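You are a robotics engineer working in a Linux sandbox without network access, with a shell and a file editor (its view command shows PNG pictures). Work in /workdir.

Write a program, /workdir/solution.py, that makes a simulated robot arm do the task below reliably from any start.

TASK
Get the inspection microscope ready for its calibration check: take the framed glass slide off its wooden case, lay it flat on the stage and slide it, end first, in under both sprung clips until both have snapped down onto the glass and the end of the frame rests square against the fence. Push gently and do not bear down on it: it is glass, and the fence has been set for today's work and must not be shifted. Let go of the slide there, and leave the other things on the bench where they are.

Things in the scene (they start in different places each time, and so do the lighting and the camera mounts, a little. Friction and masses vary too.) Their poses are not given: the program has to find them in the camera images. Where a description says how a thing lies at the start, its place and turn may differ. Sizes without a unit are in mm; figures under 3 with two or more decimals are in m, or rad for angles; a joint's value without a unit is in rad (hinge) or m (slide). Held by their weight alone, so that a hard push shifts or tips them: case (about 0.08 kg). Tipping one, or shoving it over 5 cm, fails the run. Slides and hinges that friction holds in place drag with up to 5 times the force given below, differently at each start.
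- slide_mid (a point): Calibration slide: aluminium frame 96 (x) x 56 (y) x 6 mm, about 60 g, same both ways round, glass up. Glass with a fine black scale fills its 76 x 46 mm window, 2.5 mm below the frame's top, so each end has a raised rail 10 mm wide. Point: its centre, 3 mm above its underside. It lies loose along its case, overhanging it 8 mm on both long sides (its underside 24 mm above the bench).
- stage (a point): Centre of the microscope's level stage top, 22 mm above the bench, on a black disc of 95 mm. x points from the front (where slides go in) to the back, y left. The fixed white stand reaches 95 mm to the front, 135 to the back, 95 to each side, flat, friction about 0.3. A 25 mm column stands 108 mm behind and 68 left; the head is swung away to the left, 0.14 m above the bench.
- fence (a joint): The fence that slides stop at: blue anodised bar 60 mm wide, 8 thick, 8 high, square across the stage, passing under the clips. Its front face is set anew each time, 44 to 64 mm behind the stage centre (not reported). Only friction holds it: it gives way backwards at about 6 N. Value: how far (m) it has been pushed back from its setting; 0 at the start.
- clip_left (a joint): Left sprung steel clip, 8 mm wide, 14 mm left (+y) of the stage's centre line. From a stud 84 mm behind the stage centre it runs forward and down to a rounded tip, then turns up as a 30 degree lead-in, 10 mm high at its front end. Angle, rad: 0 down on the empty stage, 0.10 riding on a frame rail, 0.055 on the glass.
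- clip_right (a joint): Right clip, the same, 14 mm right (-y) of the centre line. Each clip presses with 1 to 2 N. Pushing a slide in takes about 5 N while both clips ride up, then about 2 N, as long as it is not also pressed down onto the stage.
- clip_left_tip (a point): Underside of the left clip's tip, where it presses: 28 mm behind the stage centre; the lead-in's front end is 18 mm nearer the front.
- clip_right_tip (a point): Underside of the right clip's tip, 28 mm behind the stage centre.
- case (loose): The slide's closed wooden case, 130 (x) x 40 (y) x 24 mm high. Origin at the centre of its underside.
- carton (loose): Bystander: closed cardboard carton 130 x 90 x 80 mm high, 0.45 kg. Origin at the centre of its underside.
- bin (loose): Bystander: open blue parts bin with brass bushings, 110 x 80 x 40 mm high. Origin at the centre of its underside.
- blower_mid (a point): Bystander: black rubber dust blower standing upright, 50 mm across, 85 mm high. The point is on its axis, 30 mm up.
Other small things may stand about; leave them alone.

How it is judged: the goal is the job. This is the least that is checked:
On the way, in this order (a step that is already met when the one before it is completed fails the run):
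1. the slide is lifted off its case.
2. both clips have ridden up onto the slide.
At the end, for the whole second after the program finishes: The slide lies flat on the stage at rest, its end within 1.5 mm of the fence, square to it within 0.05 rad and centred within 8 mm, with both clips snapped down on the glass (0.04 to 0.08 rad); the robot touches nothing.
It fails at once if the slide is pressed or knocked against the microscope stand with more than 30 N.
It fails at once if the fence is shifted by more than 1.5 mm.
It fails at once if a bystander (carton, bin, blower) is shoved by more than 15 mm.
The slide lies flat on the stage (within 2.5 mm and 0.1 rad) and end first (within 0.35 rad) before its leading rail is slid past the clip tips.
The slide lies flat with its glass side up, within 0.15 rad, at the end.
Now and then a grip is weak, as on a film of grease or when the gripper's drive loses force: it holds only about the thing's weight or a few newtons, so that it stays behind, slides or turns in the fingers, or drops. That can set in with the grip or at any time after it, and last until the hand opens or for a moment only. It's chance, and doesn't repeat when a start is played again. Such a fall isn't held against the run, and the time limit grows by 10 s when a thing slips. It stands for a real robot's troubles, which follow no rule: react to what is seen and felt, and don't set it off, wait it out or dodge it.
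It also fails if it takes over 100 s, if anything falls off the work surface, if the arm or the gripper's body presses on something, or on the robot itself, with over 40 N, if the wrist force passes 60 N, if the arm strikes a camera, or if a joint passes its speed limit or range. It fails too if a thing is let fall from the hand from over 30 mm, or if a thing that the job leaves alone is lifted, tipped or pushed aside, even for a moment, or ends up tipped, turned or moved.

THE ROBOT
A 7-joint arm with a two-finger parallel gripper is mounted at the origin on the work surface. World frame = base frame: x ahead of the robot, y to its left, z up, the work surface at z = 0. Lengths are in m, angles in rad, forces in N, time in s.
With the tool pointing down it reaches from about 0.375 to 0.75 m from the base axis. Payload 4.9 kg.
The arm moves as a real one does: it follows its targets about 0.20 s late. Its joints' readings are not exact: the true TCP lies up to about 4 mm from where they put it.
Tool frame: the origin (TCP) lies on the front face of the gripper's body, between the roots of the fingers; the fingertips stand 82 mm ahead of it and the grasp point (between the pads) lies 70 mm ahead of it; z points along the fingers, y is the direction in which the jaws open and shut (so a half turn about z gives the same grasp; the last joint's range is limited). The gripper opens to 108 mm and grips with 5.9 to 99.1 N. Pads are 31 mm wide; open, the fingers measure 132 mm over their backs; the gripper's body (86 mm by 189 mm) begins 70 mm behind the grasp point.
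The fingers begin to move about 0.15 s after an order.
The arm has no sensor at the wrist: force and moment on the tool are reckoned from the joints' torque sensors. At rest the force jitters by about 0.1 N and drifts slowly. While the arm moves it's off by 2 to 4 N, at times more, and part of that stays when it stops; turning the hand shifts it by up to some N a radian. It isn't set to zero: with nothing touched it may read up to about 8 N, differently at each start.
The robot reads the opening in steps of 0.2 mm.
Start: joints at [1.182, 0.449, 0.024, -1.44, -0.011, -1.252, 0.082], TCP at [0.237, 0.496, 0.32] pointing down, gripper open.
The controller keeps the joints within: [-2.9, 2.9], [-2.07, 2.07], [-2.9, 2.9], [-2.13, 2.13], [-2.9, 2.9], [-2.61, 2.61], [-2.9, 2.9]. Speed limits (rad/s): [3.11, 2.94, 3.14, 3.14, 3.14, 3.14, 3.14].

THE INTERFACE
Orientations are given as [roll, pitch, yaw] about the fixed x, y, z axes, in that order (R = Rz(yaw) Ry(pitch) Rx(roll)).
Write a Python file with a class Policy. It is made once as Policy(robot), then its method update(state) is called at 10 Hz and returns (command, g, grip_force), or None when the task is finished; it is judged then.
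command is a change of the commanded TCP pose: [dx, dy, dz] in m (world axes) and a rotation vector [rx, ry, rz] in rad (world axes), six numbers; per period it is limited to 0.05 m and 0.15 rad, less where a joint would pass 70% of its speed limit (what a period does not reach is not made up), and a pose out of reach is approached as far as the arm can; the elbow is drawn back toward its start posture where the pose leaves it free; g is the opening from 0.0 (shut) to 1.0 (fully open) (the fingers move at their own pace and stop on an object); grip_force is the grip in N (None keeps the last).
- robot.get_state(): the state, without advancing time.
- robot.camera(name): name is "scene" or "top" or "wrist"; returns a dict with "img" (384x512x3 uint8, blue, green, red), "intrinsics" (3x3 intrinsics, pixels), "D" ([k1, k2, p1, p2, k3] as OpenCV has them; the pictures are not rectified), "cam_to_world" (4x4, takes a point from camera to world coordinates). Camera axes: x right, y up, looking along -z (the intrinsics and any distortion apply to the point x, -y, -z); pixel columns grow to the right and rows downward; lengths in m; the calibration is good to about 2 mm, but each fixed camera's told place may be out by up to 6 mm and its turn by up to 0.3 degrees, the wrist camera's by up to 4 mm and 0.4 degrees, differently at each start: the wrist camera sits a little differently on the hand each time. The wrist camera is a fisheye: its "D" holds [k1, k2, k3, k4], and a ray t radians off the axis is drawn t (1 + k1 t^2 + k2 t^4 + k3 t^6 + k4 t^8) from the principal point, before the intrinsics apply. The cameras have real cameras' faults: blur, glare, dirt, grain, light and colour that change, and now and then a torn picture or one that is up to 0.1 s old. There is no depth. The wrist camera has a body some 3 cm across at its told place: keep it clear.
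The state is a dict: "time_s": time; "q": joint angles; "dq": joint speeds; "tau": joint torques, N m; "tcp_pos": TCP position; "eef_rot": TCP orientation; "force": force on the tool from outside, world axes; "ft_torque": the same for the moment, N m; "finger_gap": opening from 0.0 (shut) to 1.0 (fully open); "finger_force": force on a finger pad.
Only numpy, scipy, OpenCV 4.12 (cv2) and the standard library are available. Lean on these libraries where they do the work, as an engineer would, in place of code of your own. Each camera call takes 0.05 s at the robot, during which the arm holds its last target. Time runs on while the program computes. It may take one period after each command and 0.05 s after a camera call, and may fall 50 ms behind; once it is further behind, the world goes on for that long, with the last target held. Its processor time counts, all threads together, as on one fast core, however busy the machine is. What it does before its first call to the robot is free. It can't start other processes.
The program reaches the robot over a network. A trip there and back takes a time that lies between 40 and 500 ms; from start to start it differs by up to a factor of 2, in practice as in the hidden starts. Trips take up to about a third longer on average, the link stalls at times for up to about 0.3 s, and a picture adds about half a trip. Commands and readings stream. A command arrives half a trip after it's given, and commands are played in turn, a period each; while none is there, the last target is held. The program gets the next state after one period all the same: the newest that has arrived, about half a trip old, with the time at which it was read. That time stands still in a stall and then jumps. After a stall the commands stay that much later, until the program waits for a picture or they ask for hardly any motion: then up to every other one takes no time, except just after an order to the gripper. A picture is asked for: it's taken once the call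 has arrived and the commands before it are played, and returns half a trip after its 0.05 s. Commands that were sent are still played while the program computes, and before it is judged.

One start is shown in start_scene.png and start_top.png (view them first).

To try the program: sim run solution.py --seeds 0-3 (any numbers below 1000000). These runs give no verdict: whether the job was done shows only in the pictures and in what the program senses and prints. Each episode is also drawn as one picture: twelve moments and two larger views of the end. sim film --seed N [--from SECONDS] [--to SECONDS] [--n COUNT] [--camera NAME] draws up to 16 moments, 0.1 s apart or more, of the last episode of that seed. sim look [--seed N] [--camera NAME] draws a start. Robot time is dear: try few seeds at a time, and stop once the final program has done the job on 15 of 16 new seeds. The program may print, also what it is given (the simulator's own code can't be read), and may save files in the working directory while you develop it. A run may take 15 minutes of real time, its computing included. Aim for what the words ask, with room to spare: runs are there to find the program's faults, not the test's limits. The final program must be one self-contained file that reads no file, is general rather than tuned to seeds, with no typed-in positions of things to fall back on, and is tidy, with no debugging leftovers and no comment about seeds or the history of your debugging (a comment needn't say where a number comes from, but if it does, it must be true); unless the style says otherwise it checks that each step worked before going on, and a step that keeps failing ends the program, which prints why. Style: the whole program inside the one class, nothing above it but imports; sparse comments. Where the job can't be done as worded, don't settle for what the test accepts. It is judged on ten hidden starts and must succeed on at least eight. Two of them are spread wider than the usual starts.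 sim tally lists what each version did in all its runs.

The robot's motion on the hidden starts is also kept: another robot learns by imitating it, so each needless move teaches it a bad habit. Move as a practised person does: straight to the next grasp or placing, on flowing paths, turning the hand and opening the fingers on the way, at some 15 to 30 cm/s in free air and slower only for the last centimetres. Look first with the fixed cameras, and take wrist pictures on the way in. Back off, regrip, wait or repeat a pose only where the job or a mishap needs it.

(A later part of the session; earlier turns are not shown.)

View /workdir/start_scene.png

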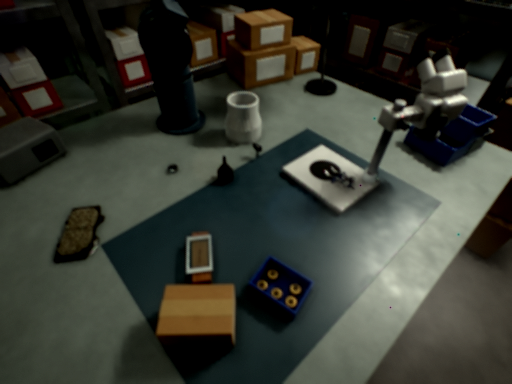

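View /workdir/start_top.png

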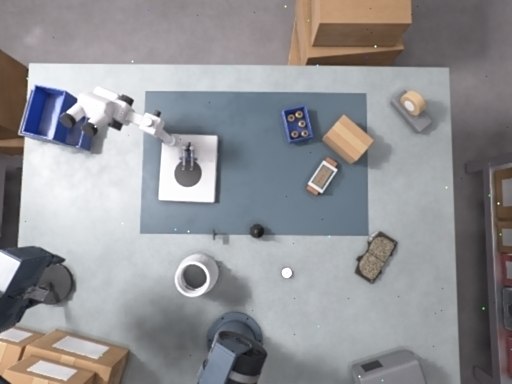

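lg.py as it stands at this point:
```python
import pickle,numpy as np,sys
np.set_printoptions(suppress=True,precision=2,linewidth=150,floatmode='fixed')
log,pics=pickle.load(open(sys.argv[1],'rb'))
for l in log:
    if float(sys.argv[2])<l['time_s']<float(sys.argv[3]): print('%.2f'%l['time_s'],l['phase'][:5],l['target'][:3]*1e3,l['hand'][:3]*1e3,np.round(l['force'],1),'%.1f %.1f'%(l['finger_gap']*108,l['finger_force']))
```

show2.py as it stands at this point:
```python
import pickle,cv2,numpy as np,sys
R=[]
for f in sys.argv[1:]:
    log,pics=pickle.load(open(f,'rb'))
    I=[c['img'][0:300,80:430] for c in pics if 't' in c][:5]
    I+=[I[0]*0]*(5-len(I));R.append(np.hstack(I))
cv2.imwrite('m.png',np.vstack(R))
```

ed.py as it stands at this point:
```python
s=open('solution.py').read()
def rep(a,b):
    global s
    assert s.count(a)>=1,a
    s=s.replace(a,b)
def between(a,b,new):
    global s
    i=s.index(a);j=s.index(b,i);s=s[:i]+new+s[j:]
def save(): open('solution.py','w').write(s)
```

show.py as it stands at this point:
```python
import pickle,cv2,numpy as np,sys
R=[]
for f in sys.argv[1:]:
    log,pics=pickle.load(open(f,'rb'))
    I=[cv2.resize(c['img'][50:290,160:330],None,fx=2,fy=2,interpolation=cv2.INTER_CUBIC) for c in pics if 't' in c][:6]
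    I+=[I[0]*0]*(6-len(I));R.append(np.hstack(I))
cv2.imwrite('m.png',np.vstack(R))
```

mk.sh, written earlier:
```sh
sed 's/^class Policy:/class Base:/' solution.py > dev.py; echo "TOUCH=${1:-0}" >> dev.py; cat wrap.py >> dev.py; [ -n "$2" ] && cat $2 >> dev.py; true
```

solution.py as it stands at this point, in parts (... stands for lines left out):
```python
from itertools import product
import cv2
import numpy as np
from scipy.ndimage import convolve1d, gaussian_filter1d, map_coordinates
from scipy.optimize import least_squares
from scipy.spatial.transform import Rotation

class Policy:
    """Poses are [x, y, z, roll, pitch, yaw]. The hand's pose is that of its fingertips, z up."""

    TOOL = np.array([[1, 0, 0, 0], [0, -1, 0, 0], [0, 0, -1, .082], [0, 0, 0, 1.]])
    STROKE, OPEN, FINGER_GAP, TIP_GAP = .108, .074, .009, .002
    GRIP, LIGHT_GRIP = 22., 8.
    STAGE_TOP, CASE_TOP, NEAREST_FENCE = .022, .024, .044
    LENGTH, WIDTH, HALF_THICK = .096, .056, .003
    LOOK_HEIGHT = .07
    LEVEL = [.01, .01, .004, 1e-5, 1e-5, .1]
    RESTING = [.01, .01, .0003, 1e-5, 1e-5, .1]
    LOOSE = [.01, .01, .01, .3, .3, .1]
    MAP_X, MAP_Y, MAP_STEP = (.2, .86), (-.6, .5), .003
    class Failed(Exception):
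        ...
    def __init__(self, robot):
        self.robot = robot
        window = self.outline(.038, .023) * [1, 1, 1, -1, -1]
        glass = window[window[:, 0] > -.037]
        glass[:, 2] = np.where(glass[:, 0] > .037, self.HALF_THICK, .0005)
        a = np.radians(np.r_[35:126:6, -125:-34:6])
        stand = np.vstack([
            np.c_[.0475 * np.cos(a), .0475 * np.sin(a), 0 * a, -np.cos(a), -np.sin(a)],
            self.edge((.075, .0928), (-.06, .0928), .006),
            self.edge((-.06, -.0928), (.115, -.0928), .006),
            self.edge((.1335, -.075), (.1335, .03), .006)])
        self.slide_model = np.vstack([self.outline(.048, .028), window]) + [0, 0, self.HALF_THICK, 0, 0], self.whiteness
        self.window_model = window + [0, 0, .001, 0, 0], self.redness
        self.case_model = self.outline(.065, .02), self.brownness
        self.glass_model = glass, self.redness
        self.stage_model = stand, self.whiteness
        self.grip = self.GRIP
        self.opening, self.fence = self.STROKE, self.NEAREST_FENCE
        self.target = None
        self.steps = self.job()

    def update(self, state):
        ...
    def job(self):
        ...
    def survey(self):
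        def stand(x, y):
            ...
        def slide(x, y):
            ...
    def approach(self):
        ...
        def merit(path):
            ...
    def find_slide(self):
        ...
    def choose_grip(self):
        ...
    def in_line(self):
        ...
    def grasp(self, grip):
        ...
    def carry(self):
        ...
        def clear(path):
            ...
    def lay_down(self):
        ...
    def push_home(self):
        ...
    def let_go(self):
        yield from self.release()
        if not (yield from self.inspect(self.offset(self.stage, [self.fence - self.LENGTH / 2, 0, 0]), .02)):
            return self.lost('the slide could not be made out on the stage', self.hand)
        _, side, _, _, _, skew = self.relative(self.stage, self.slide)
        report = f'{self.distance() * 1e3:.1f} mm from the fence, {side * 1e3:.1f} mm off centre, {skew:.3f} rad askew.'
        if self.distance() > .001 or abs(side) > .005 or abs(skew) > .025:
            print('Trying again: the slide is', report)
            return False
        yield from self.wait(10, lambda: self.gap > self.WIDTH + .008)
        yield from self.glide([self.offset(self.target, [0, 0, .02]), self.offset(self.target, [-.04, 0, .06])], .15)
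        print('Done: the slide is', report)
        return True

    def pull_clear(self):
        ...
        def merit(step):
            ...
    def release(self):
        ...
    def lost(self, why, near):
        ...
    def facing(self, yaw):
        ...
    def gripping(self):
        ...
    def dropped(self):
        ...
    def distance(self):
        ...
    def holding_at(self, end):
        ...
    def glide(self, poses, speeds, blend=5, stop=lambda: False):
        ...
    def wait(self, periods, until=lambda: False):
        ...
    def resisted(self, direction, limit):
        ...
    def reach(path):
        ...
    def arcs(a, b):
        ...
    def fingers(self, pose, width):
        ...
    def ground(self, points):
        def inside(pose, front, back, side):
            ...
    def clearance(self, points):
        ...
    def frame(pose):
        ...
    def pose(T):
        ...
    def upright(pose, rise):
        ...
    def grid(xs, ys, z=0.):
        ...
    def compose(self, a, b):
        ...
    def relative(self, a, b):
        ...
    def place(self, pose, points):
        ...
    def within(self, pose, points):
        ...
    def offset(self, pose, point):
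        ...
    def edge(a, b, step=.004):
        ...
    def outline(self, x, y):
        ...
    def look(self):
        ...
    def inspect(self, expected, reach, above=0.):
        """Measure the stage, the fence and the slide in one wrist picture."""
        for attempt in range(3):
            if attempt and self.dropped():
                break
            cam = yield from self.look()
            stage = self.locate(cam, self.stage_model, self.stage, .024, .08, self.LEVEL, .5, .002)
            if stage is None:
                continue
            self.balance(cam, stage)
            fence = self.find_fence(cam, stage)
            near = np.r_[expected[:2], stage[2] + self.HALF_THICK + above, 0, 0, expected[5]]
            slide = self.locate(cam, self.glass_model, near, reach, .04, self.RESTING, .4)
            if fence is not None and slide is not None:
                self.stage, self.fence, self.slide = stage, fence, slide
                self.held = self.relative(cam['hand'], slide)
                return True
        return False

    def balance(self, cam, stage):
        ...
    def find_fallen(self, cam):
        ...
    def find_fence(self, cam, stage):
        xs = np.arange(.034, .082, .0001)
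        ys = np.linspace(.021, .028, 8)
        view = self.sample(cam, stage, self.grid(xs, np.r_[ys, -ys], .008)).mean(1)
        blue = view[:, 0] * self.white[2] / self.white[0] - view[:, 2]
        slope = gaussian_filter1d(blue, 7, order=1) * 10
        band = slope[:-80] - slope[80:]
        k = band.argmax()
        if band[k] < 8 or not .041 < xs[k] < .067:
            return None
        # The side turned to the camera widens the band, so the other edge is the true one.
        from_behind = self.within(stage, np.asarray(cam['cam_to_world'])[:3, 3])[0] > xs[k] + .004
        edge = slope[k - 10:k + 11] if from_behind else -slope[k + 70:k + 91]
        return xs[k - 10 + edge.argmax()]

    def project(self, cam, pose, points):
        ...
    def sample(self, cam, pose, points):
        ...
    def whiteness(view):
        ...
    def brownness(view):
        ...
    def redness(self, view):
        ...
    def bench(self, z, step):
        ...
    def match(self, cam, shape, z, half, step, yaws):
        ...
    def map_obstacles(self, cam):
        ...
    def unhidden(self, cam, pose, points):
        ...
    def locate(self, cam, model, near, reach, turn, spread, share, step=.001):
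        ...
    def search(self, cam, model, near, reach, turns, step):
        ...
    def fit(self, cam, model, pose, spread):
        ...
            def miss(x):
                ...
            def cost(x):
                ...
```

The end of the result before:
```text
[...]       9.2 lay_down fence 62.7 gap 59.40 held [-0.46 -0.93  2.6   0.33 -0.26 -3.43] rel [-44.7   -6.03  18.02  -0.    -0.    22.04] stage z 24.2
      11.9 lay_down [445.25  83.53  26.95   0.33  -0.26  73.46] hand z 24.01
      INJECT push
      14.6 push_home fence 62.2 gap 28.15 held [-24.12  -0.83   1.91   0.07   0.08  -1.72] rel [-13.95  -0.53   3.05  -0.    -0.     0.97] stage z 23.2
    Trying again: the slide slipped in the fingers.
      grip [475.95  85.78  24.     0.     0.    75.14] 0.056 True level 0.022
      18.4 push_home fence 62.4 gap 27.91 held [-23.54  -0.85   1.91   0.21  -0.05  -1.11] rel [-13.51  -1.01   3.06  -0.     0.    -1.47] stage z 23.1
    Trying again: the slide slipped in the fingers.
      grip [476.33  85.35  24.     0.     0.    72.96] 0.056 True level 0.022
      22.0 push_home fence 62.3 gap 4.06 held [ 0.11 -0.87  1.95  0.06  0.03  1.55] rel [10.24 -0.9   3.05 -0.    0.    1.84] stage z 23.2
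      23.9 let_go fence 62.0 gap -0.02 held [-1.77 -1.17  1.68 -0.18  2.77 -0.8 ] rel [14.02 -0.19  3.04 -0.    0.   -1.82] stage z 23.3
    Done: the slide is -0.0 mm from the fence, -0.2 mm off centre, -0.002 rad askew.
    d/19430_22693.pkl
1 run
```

```bash
cd /workdir; python3 lg.py d/19430_22693.pkl 15.4 22 | awk 'NR%2==0'; python3 show2.py d/19366_18535.pkl d/19361_18538.pkl d/19430_22693.pkl
```

View /workdir/m.png

```text
15.56 grasp [479.52  86.19  24.05] [500.63  88.63  24.34] [2.90 0.70 0.30] 73.6 0.0
15.76 grasp [475.98  85.79  24.00] [494.30  87.70  23.63] [ 2.40  1.60 -1.10] 74.0 0.0
15.96 grasp [475.95  85.78  24.00] [483.52  86.56  24.22] [1.90 1.30 1.40] 74.0 0.0
16.16 grasp [475.95  85.78  24.00] [477.57  86.08  24.28] [0.70 1.80 0.80] 74.0 0.0
16.36 grasp [475.95  85.78  24.00] [476.29  85.83  23.97] [0.00 0.60 1.00] 74.0 0.0
16.56 grasp [475.95  85.78  24.00] [476.06  85.76  23.96] [0.40 0.80 1.90] 68.6 0.0
16.76 grasp [475.95  85.78  24.30] [476.02  85.81  23.99] [1.00 1.00 1.10] 55.8 22.0
16.96 push_ [477.53  85.94  24.30] [476.01  85.80  24.00] [1.10 1.10 1.60] 56.2 3.3
17.16 push_ [482.17  86.38  24.30] [476.05  85.81  24.13] [1.00 1.20 1.50] 56.2 3.1
17.36 push_ [487.14  86.87  24.30] [476.73  86.03  24.66] [1.60 0.40 1.40] 56.2 3.1
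17.55 push_ [492.12  87.35  24.30] [480.67  86.39  24.85] [0.10 2.10 0.80] 56.2 3.1
17.76 push_ [496.98  87.81  24.30] [485.52  86.78  24.37] [-0.50  1.40 -0.60] 56.2 3.1
17.96 push_ [499.77  88.08  24.30] [490.48  87.18  24.33] [-0.30  1.30 -1.10] 56.2 3.1
18.16 push_ [500.00  88.11  24.30] [495.36  87.58  24.32] [-0.80 -0.40 -0.30] 56.2 3.1
18.36 push_ [500.00  88.11  24.30] [498.79  87.86  24.27] [0.50 1.80 1.40] 56.2 3.1
18.94 grasp [499.33  88.03  24.29] [500.04  87.99  24.37] [0.60 0.50 1.20] 56.2 3.1
19.14 grasp [491.40  87.10  24.19] [500.09  88.23  24.35] [0.70 2.30 0.70] 61.6 0.0
19.34 grasp [479.58  85.73  24.04] [499.85  88.31  24.20] [1.80 2.60 0.80] 73.6 0.0
19.54 grasp [476.33  85.35  24.00] [493.88  87.28  23.55] [ 2.40  1.60 -0.40] 74.0 0.0
19.74 grasp [476.33  85.35  24.00] [483.41  86.13  24.20] [ 2.60  0.60 -0.30] 74.0 0.0
19.94 grasp [476.33  85.35  24.00] [477.80  85.63  24.26] [3.20 1.30 0.70] 74.0 0.0
20.14 grasp [476.33  85.35  24.00] [476.64  85.39  23.96] [2.40 1.60 0.70] 74.0 0.0
20.34 grasp [476.33  85.35  24.00] [476.42  85.36  23.96] [2.10 2.30 0.80] 56.4 0.6
20.54 push_ [476.67  85.39  24.30] [476.41  85.36  23.97] [ 3.30  0.90 -0.20] 55.8 22.0
20.74 push_ [480.05  85.79  24.30] [476.42  85.35  24.01] [ 3.30  1.10 -0.60] 55.8 22.0
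20.94 push_ [485.02  86.37  24.30] [476.41  85.35  24.12] [ 3.50  1.10 -1.20] 55.8 22.0
21.14 push_ [489.98  86.95  24.30] [478.46  85.78  24.76] [ 0.70  0.70 -3.80] 55.8 22.0
21.34 push_ [494.95  87.53  24.30] [483.01  86.25  24.40] [ 0.60  2.40 -3.00] 55.8 22.0
21.54 push_ [499.04  88.01  24.30] [488.21  86.73  24.31] [ 0.90  0.20 -3.00] 55.8 22.0
21.74 push_ [500.09  88.14  24.30] [493.25  87.33  24.30] [ 0.80  2.50 -2.70] 55.8 22.0
21.94 push_ [500.09  88.14  24.30] [497.65  87.85  24.27] [-0.10  1.60 -4.30] 55.8 22.0
```

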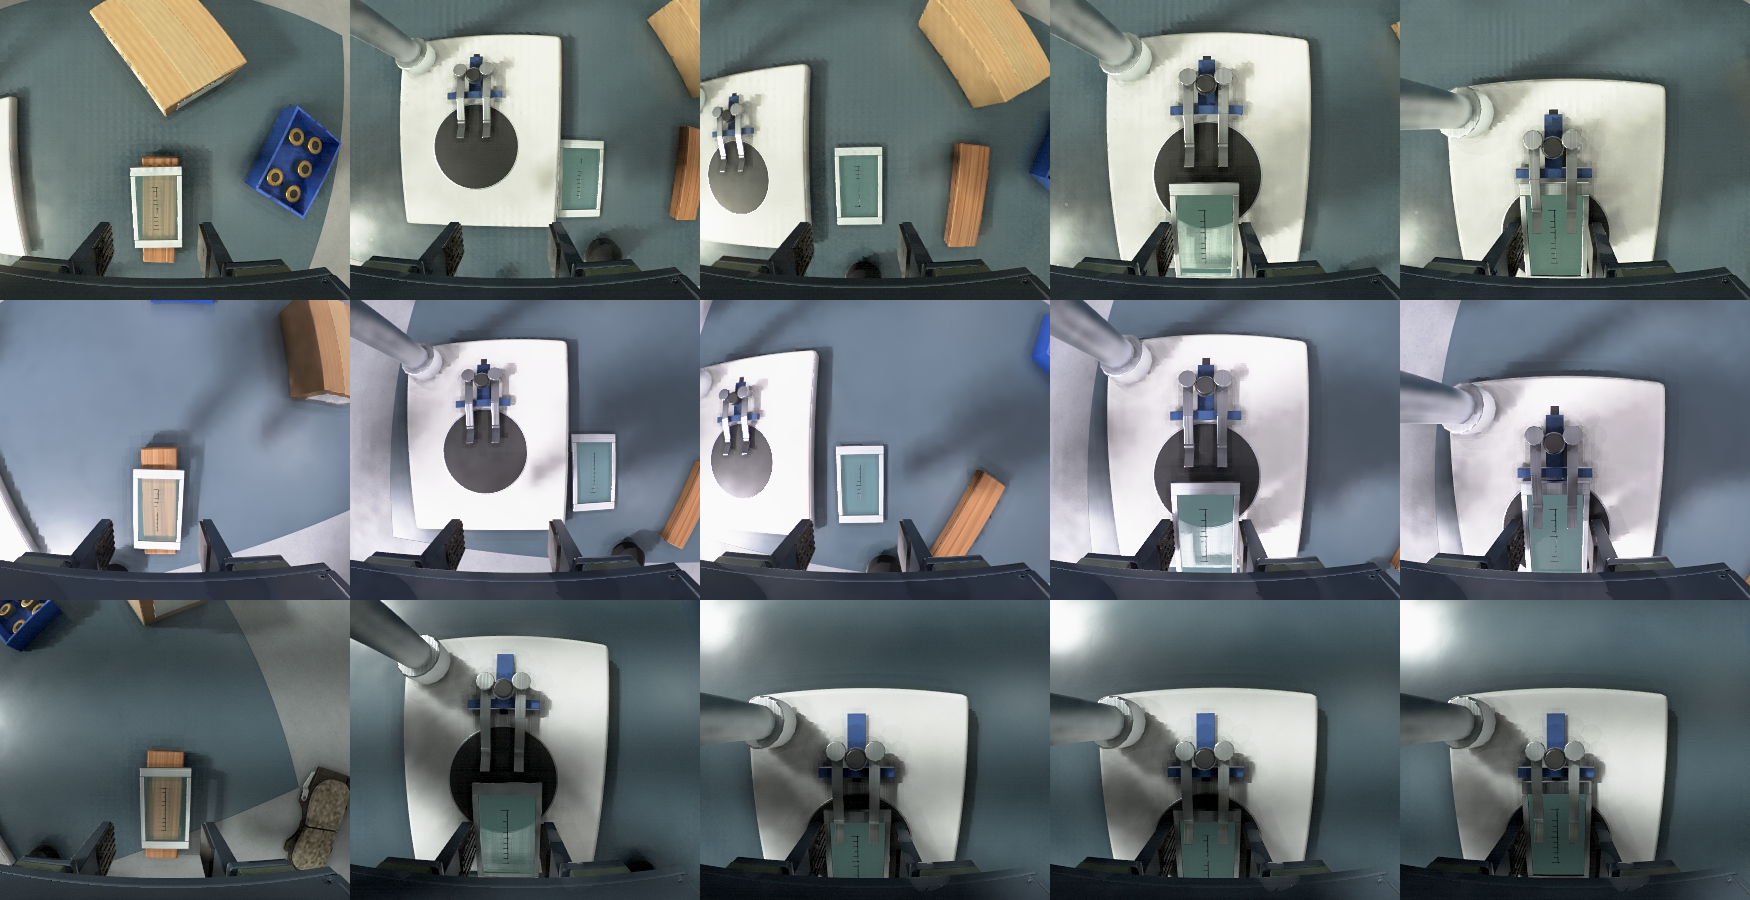

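```bash
cd /workdir; mv d/* old/; python3 - <<'E'
from ed import *
rep("        self.opening, self.fence = self.STROKE, self.NEAREST_FENCE\n","        self.opening = self.STROKE\n        self.fence, self.fence_limit = self.FENCE_RANGE\n")
rep("STAGE_TOP, CASE_TOP, NEAREST_FENCE = .022, .024, .044","STAGE_TOP, CASE_TOP = .022, .024\n    FENCE_RANGE = .041, .067")
rep("not .041 < xs[k] < .067:","not self.FENCE_RANGE[0] < xs[k] < self.fence_limit:")
rep('''                self.held = self.relative(cam['hand'], slide)
                return True
        return False
''','''                self.fence_limit = fence + .002
                self.held = self.relative(cam['hand'], slide)
                return cam
        return None

    def clips_on_glass(self, cam):
        def tint(y, z):
            patch = self.grid(np.linspace(.013, .026, 8), y + np.array([-.0015, 0, .0015]), z)
            return np.median(self.redness(self.sample(cam, self.stage, patch)))

        return all(tint(side * .014, .009) > tint(side * .005, .0035) + 5 for side in (1, -1))
''')
rep('''        if not (yield from self.inspect(self.offset(self.stage, [self.fence - self.LENGTH / 2, 0, 0]), .02)):
''','''        cam = yield from self.inspect(self.offset(self.stage, [self.fence - self.LENGTH / 2, 0, 0]), .02)
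        if cam is None:
''')
rep('''        print('Done: the slide is', report)
''','''        if not self.clips_on_glass(cam):
            raise self.Failed('the slide is at the fence, but the clips are not seen on top of its glass')
        print('Done: the slide is', report)
''')
save()
E
cat > inj.py <<'E'

class Policy(Policy):
    done=False
    def carry(s):
        if s.done: return (yield from super().carry())
        s.done=True;s.phase='carry'
        g={'edge':s.offset(s.stage,[-.01,-.103,.006]),'front':s.offset(s.stage,[-.11,0,.006]),'clips':s.offset(s.stage,[-.02,.005,.018]),'case':s.offset(s.case,[0,.032,.004])}[WHERE]
        a=s.target.copy();a[2]=.1 if WHERE!='case' else .035;b=g.copy();b[2]=a[2]
        yield from s.glide([a,b,g],.2)
        yield from s.wait(3);s.opening=.09;yield from s.wait(5)
        return s.lost('staged',s.hand)
    def choose_grip(s):
        g=super().choose_grip();print('  grip',g[0][0]*1e3,g[0][1],g[1],'level',s.level);return g
E
i=40; for w in edge front clips case; do sh mk.sh 0 inj.py; echo "WHERE='$w'" >> dev.py; sim run dev.py --seeds $i | grep -v -e drawn -e fence.*gap; i=$((i+1)); done; python3 show2.py d/*
```

View /workdir/m.png

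```text
seed 40: ran (33.32 s, 1.26 s of it while the program computed)
  peaks (forces smoothed over 0.04 s; joint_speed as a share of its limit): {'wrist_N': 5.92, 'joint_speed': 0.27}
  printed:
      4.2 find_slide [ 534.44 -258.88   25.21    0.     -0.    -82.79] hand z 98.39
      grip [ 534.44 -258.88   26.      0.      0.    -82.79] 0.056 True level 0.024
    Trying again: staged.
      10.7 find_slide [ 500.    -54.8     1.16    0.      0.   -272.51] hand z 96.47
      grip [ 500.    -54.8     2.      0.      0.   1298.29] 0.096 False level 0.0
    Trying again: the slide had to be pulled clear first.
      19.5 find_slide [ 488.95  -73.26    0.98    0.      0.   -268.57] hand z 98.40
      grip [ 488.95  -73.26    2.      0.      0.   -268.57] 0.056 True level 0.0
      26.2 lay_down [ 499.38   79.7    21.78    0.23    0.32 -266.26] hand z 23.79
    Done: the slide is 0.2 mm from the fence, -0.1 mm off centre, -0.000 rad askew.
    d/19521_23894.pkl
1 run
seed 41: ran (37.67 s, 3.32 s of it while the program computed)
  peaks (forces smoothed over 0.04 s; joint_speed as a share of its limit): {'wrist_N': 8.85, 'joint_speed': 0.21}
  printed:
      4.4 find_slide [ 576.93 -292.8    31.04   -0.      0.    -26.44] hand z 98.87
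      grip [ 576.93 -292.8    26.      0.      0.    -26.44] 0.056 True level 0.024
    Trying again: staged.
      12.0 find_slide [ 474.62  151.83   20.44   -1.68 -343.59  200.11] hand z 96.41
      grip [459.92 148.85   2.     0.     0.   200.11] 0.056 False level 0.0
    Trying again: the slide had to be pulled clear first.
      18.9 find_slide [436.95 152.21   7.13   0.     0.   194.8 ] hand z 94.04
      grip [436.95 152.21   2.     0.     0.   194.8 ] 0.056 True level 0.0
    Trying again: the slide fell out of the fingers.
      23.4 find_slide [436.1  151.37   7.23   0.     0.   199.1 ] hand z 96.62
      grip [436.1  151.37   2.     0.     0.   199.1 ] 0.056 True level 0.0
      30.3 lay_down [542.3  171.26  27.58   0.32  -0.65 192.12] hand z 24.13
    Done: the slide is 0.3 mm from the fence, -0.1 mm off centre, -0.000 rad askew.
    d/19581_24983.pkl
1 run
seed 42: ran (30.66 s, 1.82 s of it while the program computed)
  peaks (forces smoothed over 0.04 s; joint_speed as a share of its limit): {'wrist_N': 5.94, 'joint_speed': 0.19}
  printed:
      4.4 find_slide [ 644.22 -229.34   27.79    0.     -0.   -452.52] hand z 98.57
      grip [ 644.22 -229.34   26.      0.      0.   -452.52] 0.056 True level 0.024
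    Trying again: staged.
      11.1 find_slide [ 579.09   29.33   33.53  -20.94 -153.13  118.6 ] hand z 95.74
      grip [579.09  29.33  24.     0.     0.   118.6 ] 0.056 False level 0.022
    Trying again: the slide had to be pulled clear first.
      16.7 find_slide [550.69  41.96  27.25   0.     0.   128.06] hand z 96.26
      grip [550.69  41.96  24.     0.     0.   128.06] 0.056 True level 0.022
      23.8 lay_down [556.35  17.62  26.55  -0.09  -0.43 117.72] hand z 24.17
    Done: the slide is 0.3 mm from the fence, -0.1 mm off centre, 0.002 rad askew.
    d/19631_26075.pkl
1 run
seed 43: ran (36.32 s, 1.36 s of it while the program computed)
  peaks (forces smoothed over 0.04 s; joint_speed as a share of its limit): {'wrist_N': 12.68, 'joint_speed': 0.25}
  printed:
      4.5 find_slide [ 487.14 -296.6    28.28   -0.     -0.   -330.87] hand z 98.79
      grip [ 487.14 -296.6    26.      0.      0.   -330.87] 0.056 True level 0.024
    Trying again: staged.
      9.6 find_slide [ 503.35 -251.7     2.97    0.      0.   -294.31] hand z 96.34
      grip [ 503.35 -251.7     2.      0.      0.   1276.49] 0.096 False level 0.0
    Trying again: the slide had to be pulled clear first.
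      18.6 find_slide [ 525.83 -231.25    3.32    0.      0.   -291.48] hand z 98.71
      grip [ 525.83 -231.25    2.      0.      0.   -291.48] 0.056 True level 0.0
      25.1 lay_down [572.61 -43.76  28.33   0.1   -0.53 195.36] hand z 25.38
    Trying again: the slide is 0.5 mm from the fence, 5.4 mm off centre, -0.013 rad askew.
      grip [621.44 -27.99  24.     0.     0.   183.83] 0.056 True level 0.022
    Done: the slide is 0.2 mm from the fence, 0.0 mm off centre, 0.001 rad askew.
    d/19693_27159.pkl
1 run
```

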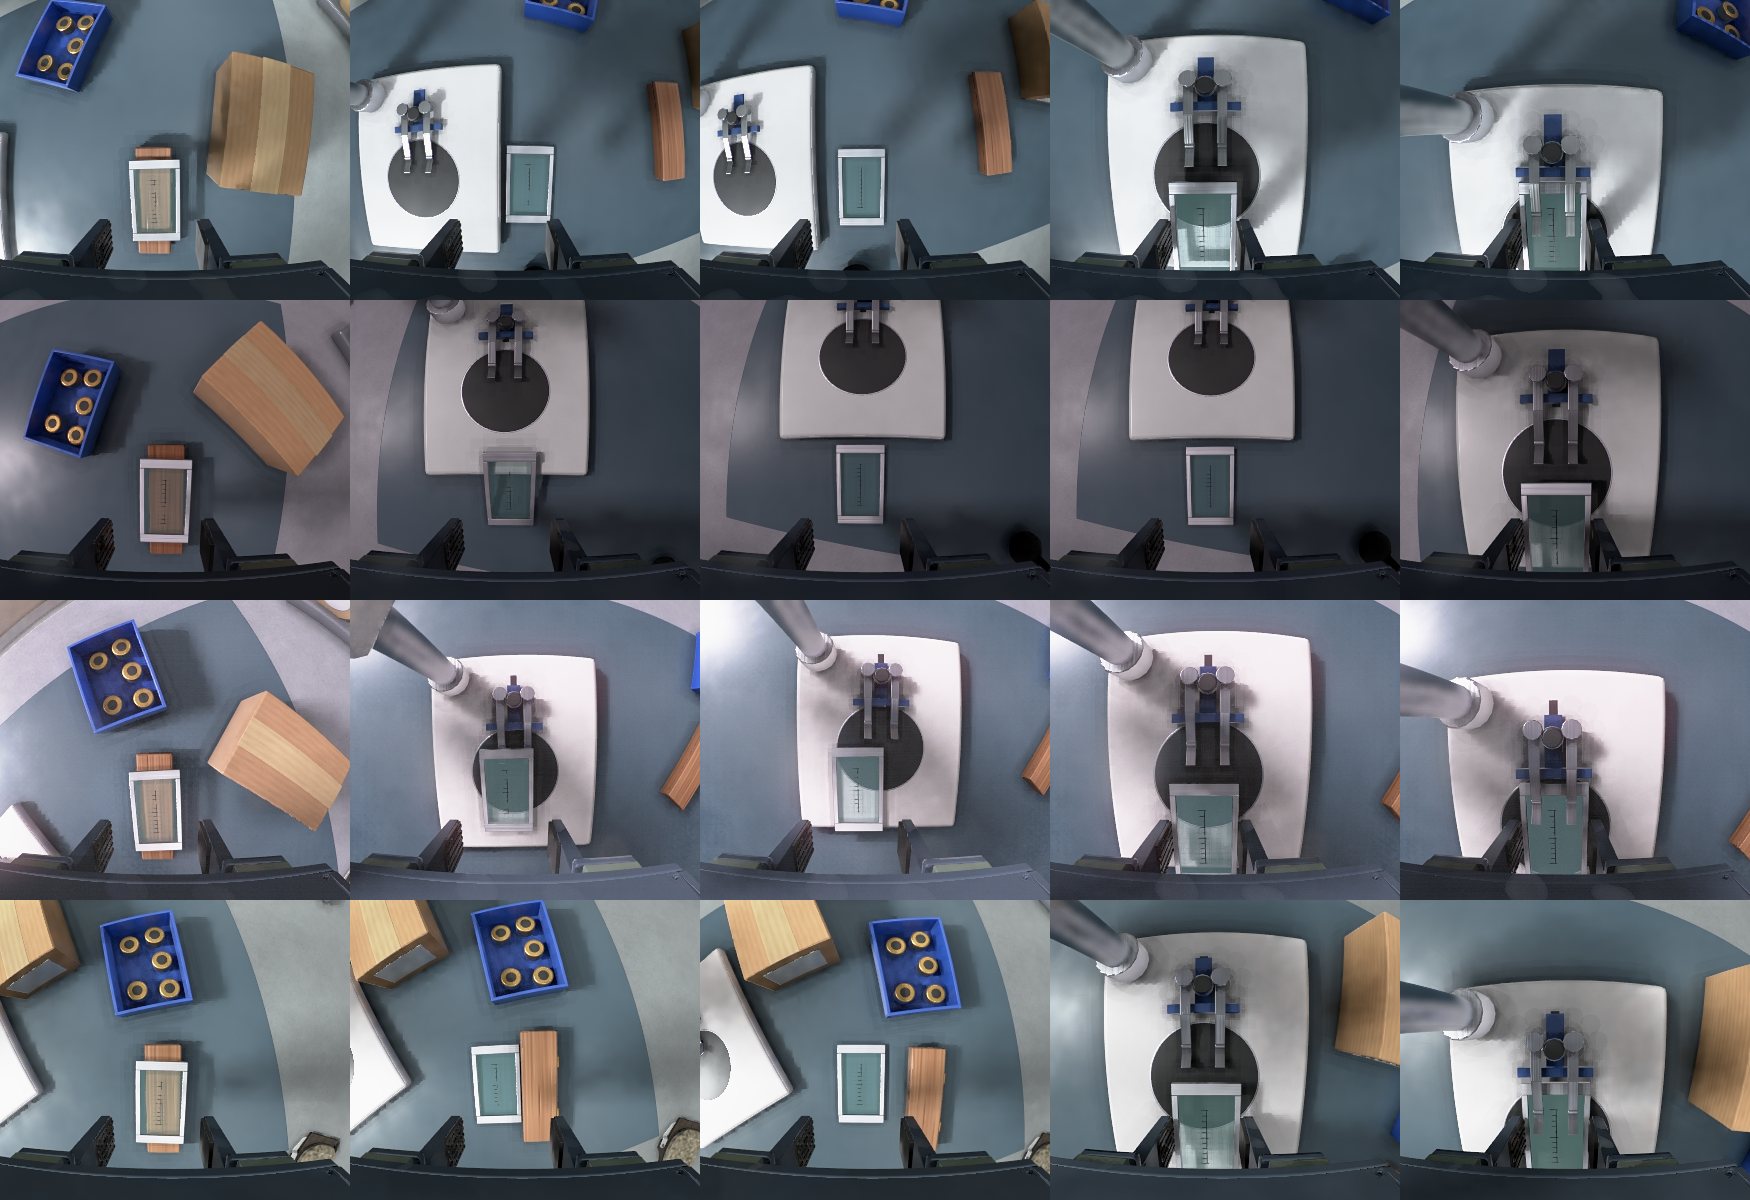

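```bash
cd /workdir; python3 lg.py d/19693_27159.pkl 20.2 30.5 | awk 'NR%2==0'; python3 lg.py d/19581_24983.pkl 20.6 22.6; python3 show.py d/19693_27159.pkl;  python3 - <<'E'
import pickle,cv2,numpy as np
log,pics=pickle.load(open('d/19693_27159.pkl','rb'))
cv2.imwrite('m.png',np.hstack([cv2.resize(c['img'][50:290,160:330],None,fx=2.4,fy=2.4,interpolation=cv2.INTER_CUBIC) for c in pics if 't' in c][3:]))
E
```

View /workdir/m.png

```text
20.32 grasp [ 525.83 -231.25    4.41] [ 517.77 -228.76   49.52] [ 1.00 -0.50 -0.10] 74.0 0.0
20.52 grasp [ 525.83 -231.25    2.00] [ 523.90 -230.74   24.64] [ 1.20 -1.00 -2.20] 74.0 0.0
20.73 grasp [ 525.83 -231.25    2.00] [ 525.73 -231.26    9.52] [ 2.80 -0.10 -0.60] 74.0 0.0
20.93 grasp [ 525.83 -231.25    2.00] [ 526.02 -231.31    3.75] [ 0.50 -1.10 -0.20] 74.0 0.0
21.12 grasp [ 525.83 -231.25    2.00] [ 525.88 -231.26    2.16] [ 1.20 -3.10 -0.50] 74.0 0.0
21.32 grasp [ 525.83 -231.25    2.00] [ 525.68 -231.19    1.63] [ 0.80 -2.80 -0.00] 58.6 0.0
21.52 carry [ 525.83 -231.25    3.55] [ 525.83 -231.23    1.92] [ 0.40 -1.80 -0.60] 55.8 22.0
21.73 carry [ 525.83 -231.25   18.55] [ 525.86 -231.25    2.01] [ 0.70 -1.90 -0.50] 55.8 22.0
21.93 carry [ 527.12 -225.82   43.95] [ 526.09 -231.35    2.88] [ 0.00 -2.20 -1.40] 55.8 22.0
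22.12 carry [ 534.28 -195.53   55.28] [ 524.87 -230.86   11.63] [ 0.90 -0.40 -3.20] 55.8 22.0
22.32 carry [ 545.50 -148.05   56.00] [ 526.46 -229.08   34.21] [ 1.10 -2.00 -0.10] 55.8 22.0
22.52 carry [557.00 -99.39  56.00] [ 532.55 -209.11   51.47] [ 1.40 -1.60 -0.00] 55.8 22.0
22.73 carry [566.44 -59.46  51.48] [ 541.50 -166.60   55.26] [ 1.20 -0.90 -0.40] 55.8 22.0
22.93 carry [569.42 -46.86  41.57] [ 552.64 -118.67   55.78] [ 1.50 -0.30 -2.70] 55.8 22.0
23.12 carry [569.50 -46.51  39.00] [563.36 -74.62  54.21] [ 1.10  0.20 -1.00] 55.8 22.0
23.32 lay_d [569.50 -46.51  39.00] [568.29 -52.13  45.72] [ 2.60 -0.10 -0.50] 55.8 22.0
23.92 lay_d [570.18 -45.98  36.60] [569.22 -46.80  39.03] [ 1.60 -0.70 -2.10] 55.8 22.0
24.12 lay_d [572.11 -44.45  29.67] [569.30 -46.59  38.95] [ 1.80 -1.00 -1.80] 56.2 8.0
24.32 lay_d [573.41 -43.42  25.03] [569.98 -46.29  37.79] [ 0.20 -1.00 -2.40] 56.0 4.1
24.52 lay_d [573.53 -43.33  24.60] [571.40 -45.06  32.43] [-0.10 -2.60 -1.00] 55.2 8.0
24.72 lay_d [573.53 -43.33  24.60] [572.69 -43.78  26.64] [0.50 0.40 0.80] 55.4 8.0
24.92 lay_d [573.53 -43.33  24.60] [573.29 -43.59  25.41] [-1.30  0.20  8.40] 55.6 8.0
25.12 push_ [573.87 -43.26  25.69] [573.49 -43.60  25.38] [-1.40  0.10  8.90] 55.6 8.0
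25.32 push_ [577.21 -42.60  25.69] [573.80 -43.65  25.52] [-0.90 -0.10  6.50] 54.7 24.1
25.52 push_ [582.11 -41.63  25.69] [574.28 -43.55  25.82] [ 0.70 -0.40  2.40] 53.9 33.3
25.72 push_ [587.02 -40.66  25.69] [576.08 -42.89  25.81] [-0.20  0.50  1.90] 53.9 33.5
25.92 push_ [591.92 -39.69  25.69] [580.17 -42.36  25.79] [-1.20 -1.60  3.80] 53.9 34.1
26.12 push_ [596.83 -38.72  25.69] [585.01 -41.19  25.78] [-1.00 -1.10  5.10] 53.9 34.4
26.32 push_ [601.73 -37.75  25.69] [588.79 -40.47  25.73] [-3.20 -1.90  7.60] 53.9 36.2
26.52 push_ [606.64 -36.78  25.69] [593.16 -39.71  25.71] [-5.90 -0.40  9.20] 53.9 37.3
26.72 push_ [611.54 -35.81  25.69] [599.01 -38.64  25.76] [-2.40 -3.00  3.90] 53.9 35.8
26.92 push_ [616.45 -34.84  25.69] [603.96 -37.50  25.74] [-0.90 -1.90  5.80] 53.9 36.2
27.12 push_ [619.79 -34.18  25.69] [609.50 -36.30  25.76] [-2.30 -1.20  6.20] 53.9 36.0
27.32 push_ [620.12 -34.11  25.69] [613.80 -35.48  25.75] [-3.70  0.10  4.60] 53.9 36.3
27.52 push_ [620.32 -34.06  25.69] [617.88 -34.67  25.74] [-3.30  0.00  6.20] 53.9 36.7
28.11 push_ [621.67 -33.71  25.69] [619.66 -34.32  25.75] [-2.30 -0.80  6.30] 53.9 36.2
28.31 push_ [623.22 -33.32  25.69] [619.66 -34.32  25.75] [-2.80 -0.70  6.30] 53.9 36.3
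28.51 push_ [624.45 -33.00  25.69] [620.64 -34.09  25.75] [-2.00 -0.60  5.80] 53.9 36.1
28.71 push_ [624.60 -32.96  25.69] [622.08 -33.74  25.75] [-2.10 -0.40  5.60] 53.9 36.2
28.91 push_ [624.60 -32.96  25.69] [623.45 -33.39  25.75] [-3.20 -0.40  5.50] 53.9 36.3
29.11 let_g [624.60 -32.96  25.69] [623.81 -33.30  25.74] [-3.90 -1.20  5.80] 53.9 36.5
29.31 let_g [624.60 -32.96  25.69] [623.82 -33.30  25.74] [-4.00 -1.20  5.70] 53.9 36.5
29.89 grasp [623.55 -31.31  25.12] [624.62 -32.78  25.34] [-0.10 -0.90 -0.60] 74.0 0.0
30.09 grasp [621.71 -28.41  24.14] [624.66 -32.73  25.34] [-0.20 -0.80 -0.70] 74.0 0.0
30.29 grasp [621.44 -27.99  24.00] [624.01 -31.27  24.61] [ 0.80 -1.60 -0.50] 74.0 0.0
30.49 grasp [621.44 -27.99  24.00] [622.19 -29.15  23.80] [ 1.40 -1.10  0.80] 74.0 0.0
20.68 grasp [436.95 152.21   4.46] [429.75 150.44  45.18] [-0.40  2.10  2.30] 74.0 0.0
20.78 grasp [436.95 152.21   2.49] [433.06 151.05  32.13] [-0.60  0.60  2.20] 74.0 0.0
20.88 grasp [436.95 152.21   2.00] [435.45 151.70  21.49] [-1.50  1.90  3.20] 74.0 0.0
20.98 grasp [436.95 152.21   2.00] [436.80 152.17  13.53] [-0.90  1.30  1.50] 74.0 0.0
21.08 grasp [436.95 152.21   2.00] [436.92 152.22   8.01] [-0.60  0.00  2.50] 74.0 0.0
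21.18 grasp [436.95 152.21   2.00] [437.05 152.28   4.84] [0.40 1.20 1.30] 74.0 0.0
21.28 grasp [436.95 152.21   2.00] [437.17 152.33   3.37] [0.10 2.30 2.50] 74.0 0.0
21.38 grasp [436.95 152.21   2.00] [437.24 152.39   2.81] [0.10 1.60 2.20] 74.0 0.0
21.48 grasp [436.95 152.21   2.00] [437.23 152.43   2.55] [0.30 1.30 2.40] 74.0 0.0
21.58 grasp [436.95 152.21   2.00] [437.14 152.46   2.32] [-0.10  1.50  2.50] 66.7 0.0
21.68 grasp [436.95 152.21   2.47] [437.05 152.47   2.17] [-0.10  1.70  4.60] 55.6 22.1
21.77 carry [436.95 152.21   3.72] [437.06 152.43   2.16] [-0.10  2.40  5.10] 55.6 22.0
21.88 carry [436.95 152.21   8.72] [437.06 152.20   2.12] [-0.40  2.50  3.40] 56.0 9.1
21.98 carry [436.95 152.21  18.72] [436.98 152.06   2.02] [0.30 1.90 2.60] 56.2 2.9
22.08 carry [437.83 152.36  31.93] [436.89 152.02   2.05] [0.60 1.60 1.70] 56.2 2.9
22.18 carry [442.54 153.18  44.06] [436.04 151.70   2.74] [0.40 1.60 1.80] 56.2 2.9
22.28 find_ [442.54 153.18  45.56] [435.90 151.82   6.67] [-0.10  0.20 -0.40] 49.2 0.0
22.38 find_ [442.54 153.18  51.56] [436.31 152.09  14.82] [-0.30 -0.70 -0.60] 46.4 0.0
22.48 find_ [442.45 153.17  63.47] [437.93 152.50  26.32] [-1.70 -0.80  1.90] 46.0 0.0
22.58 find_ [440.72 152.82  78.21] [441.36 153.44  37.50] [0.30 2.40 2.10] 46.0 0.0
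```

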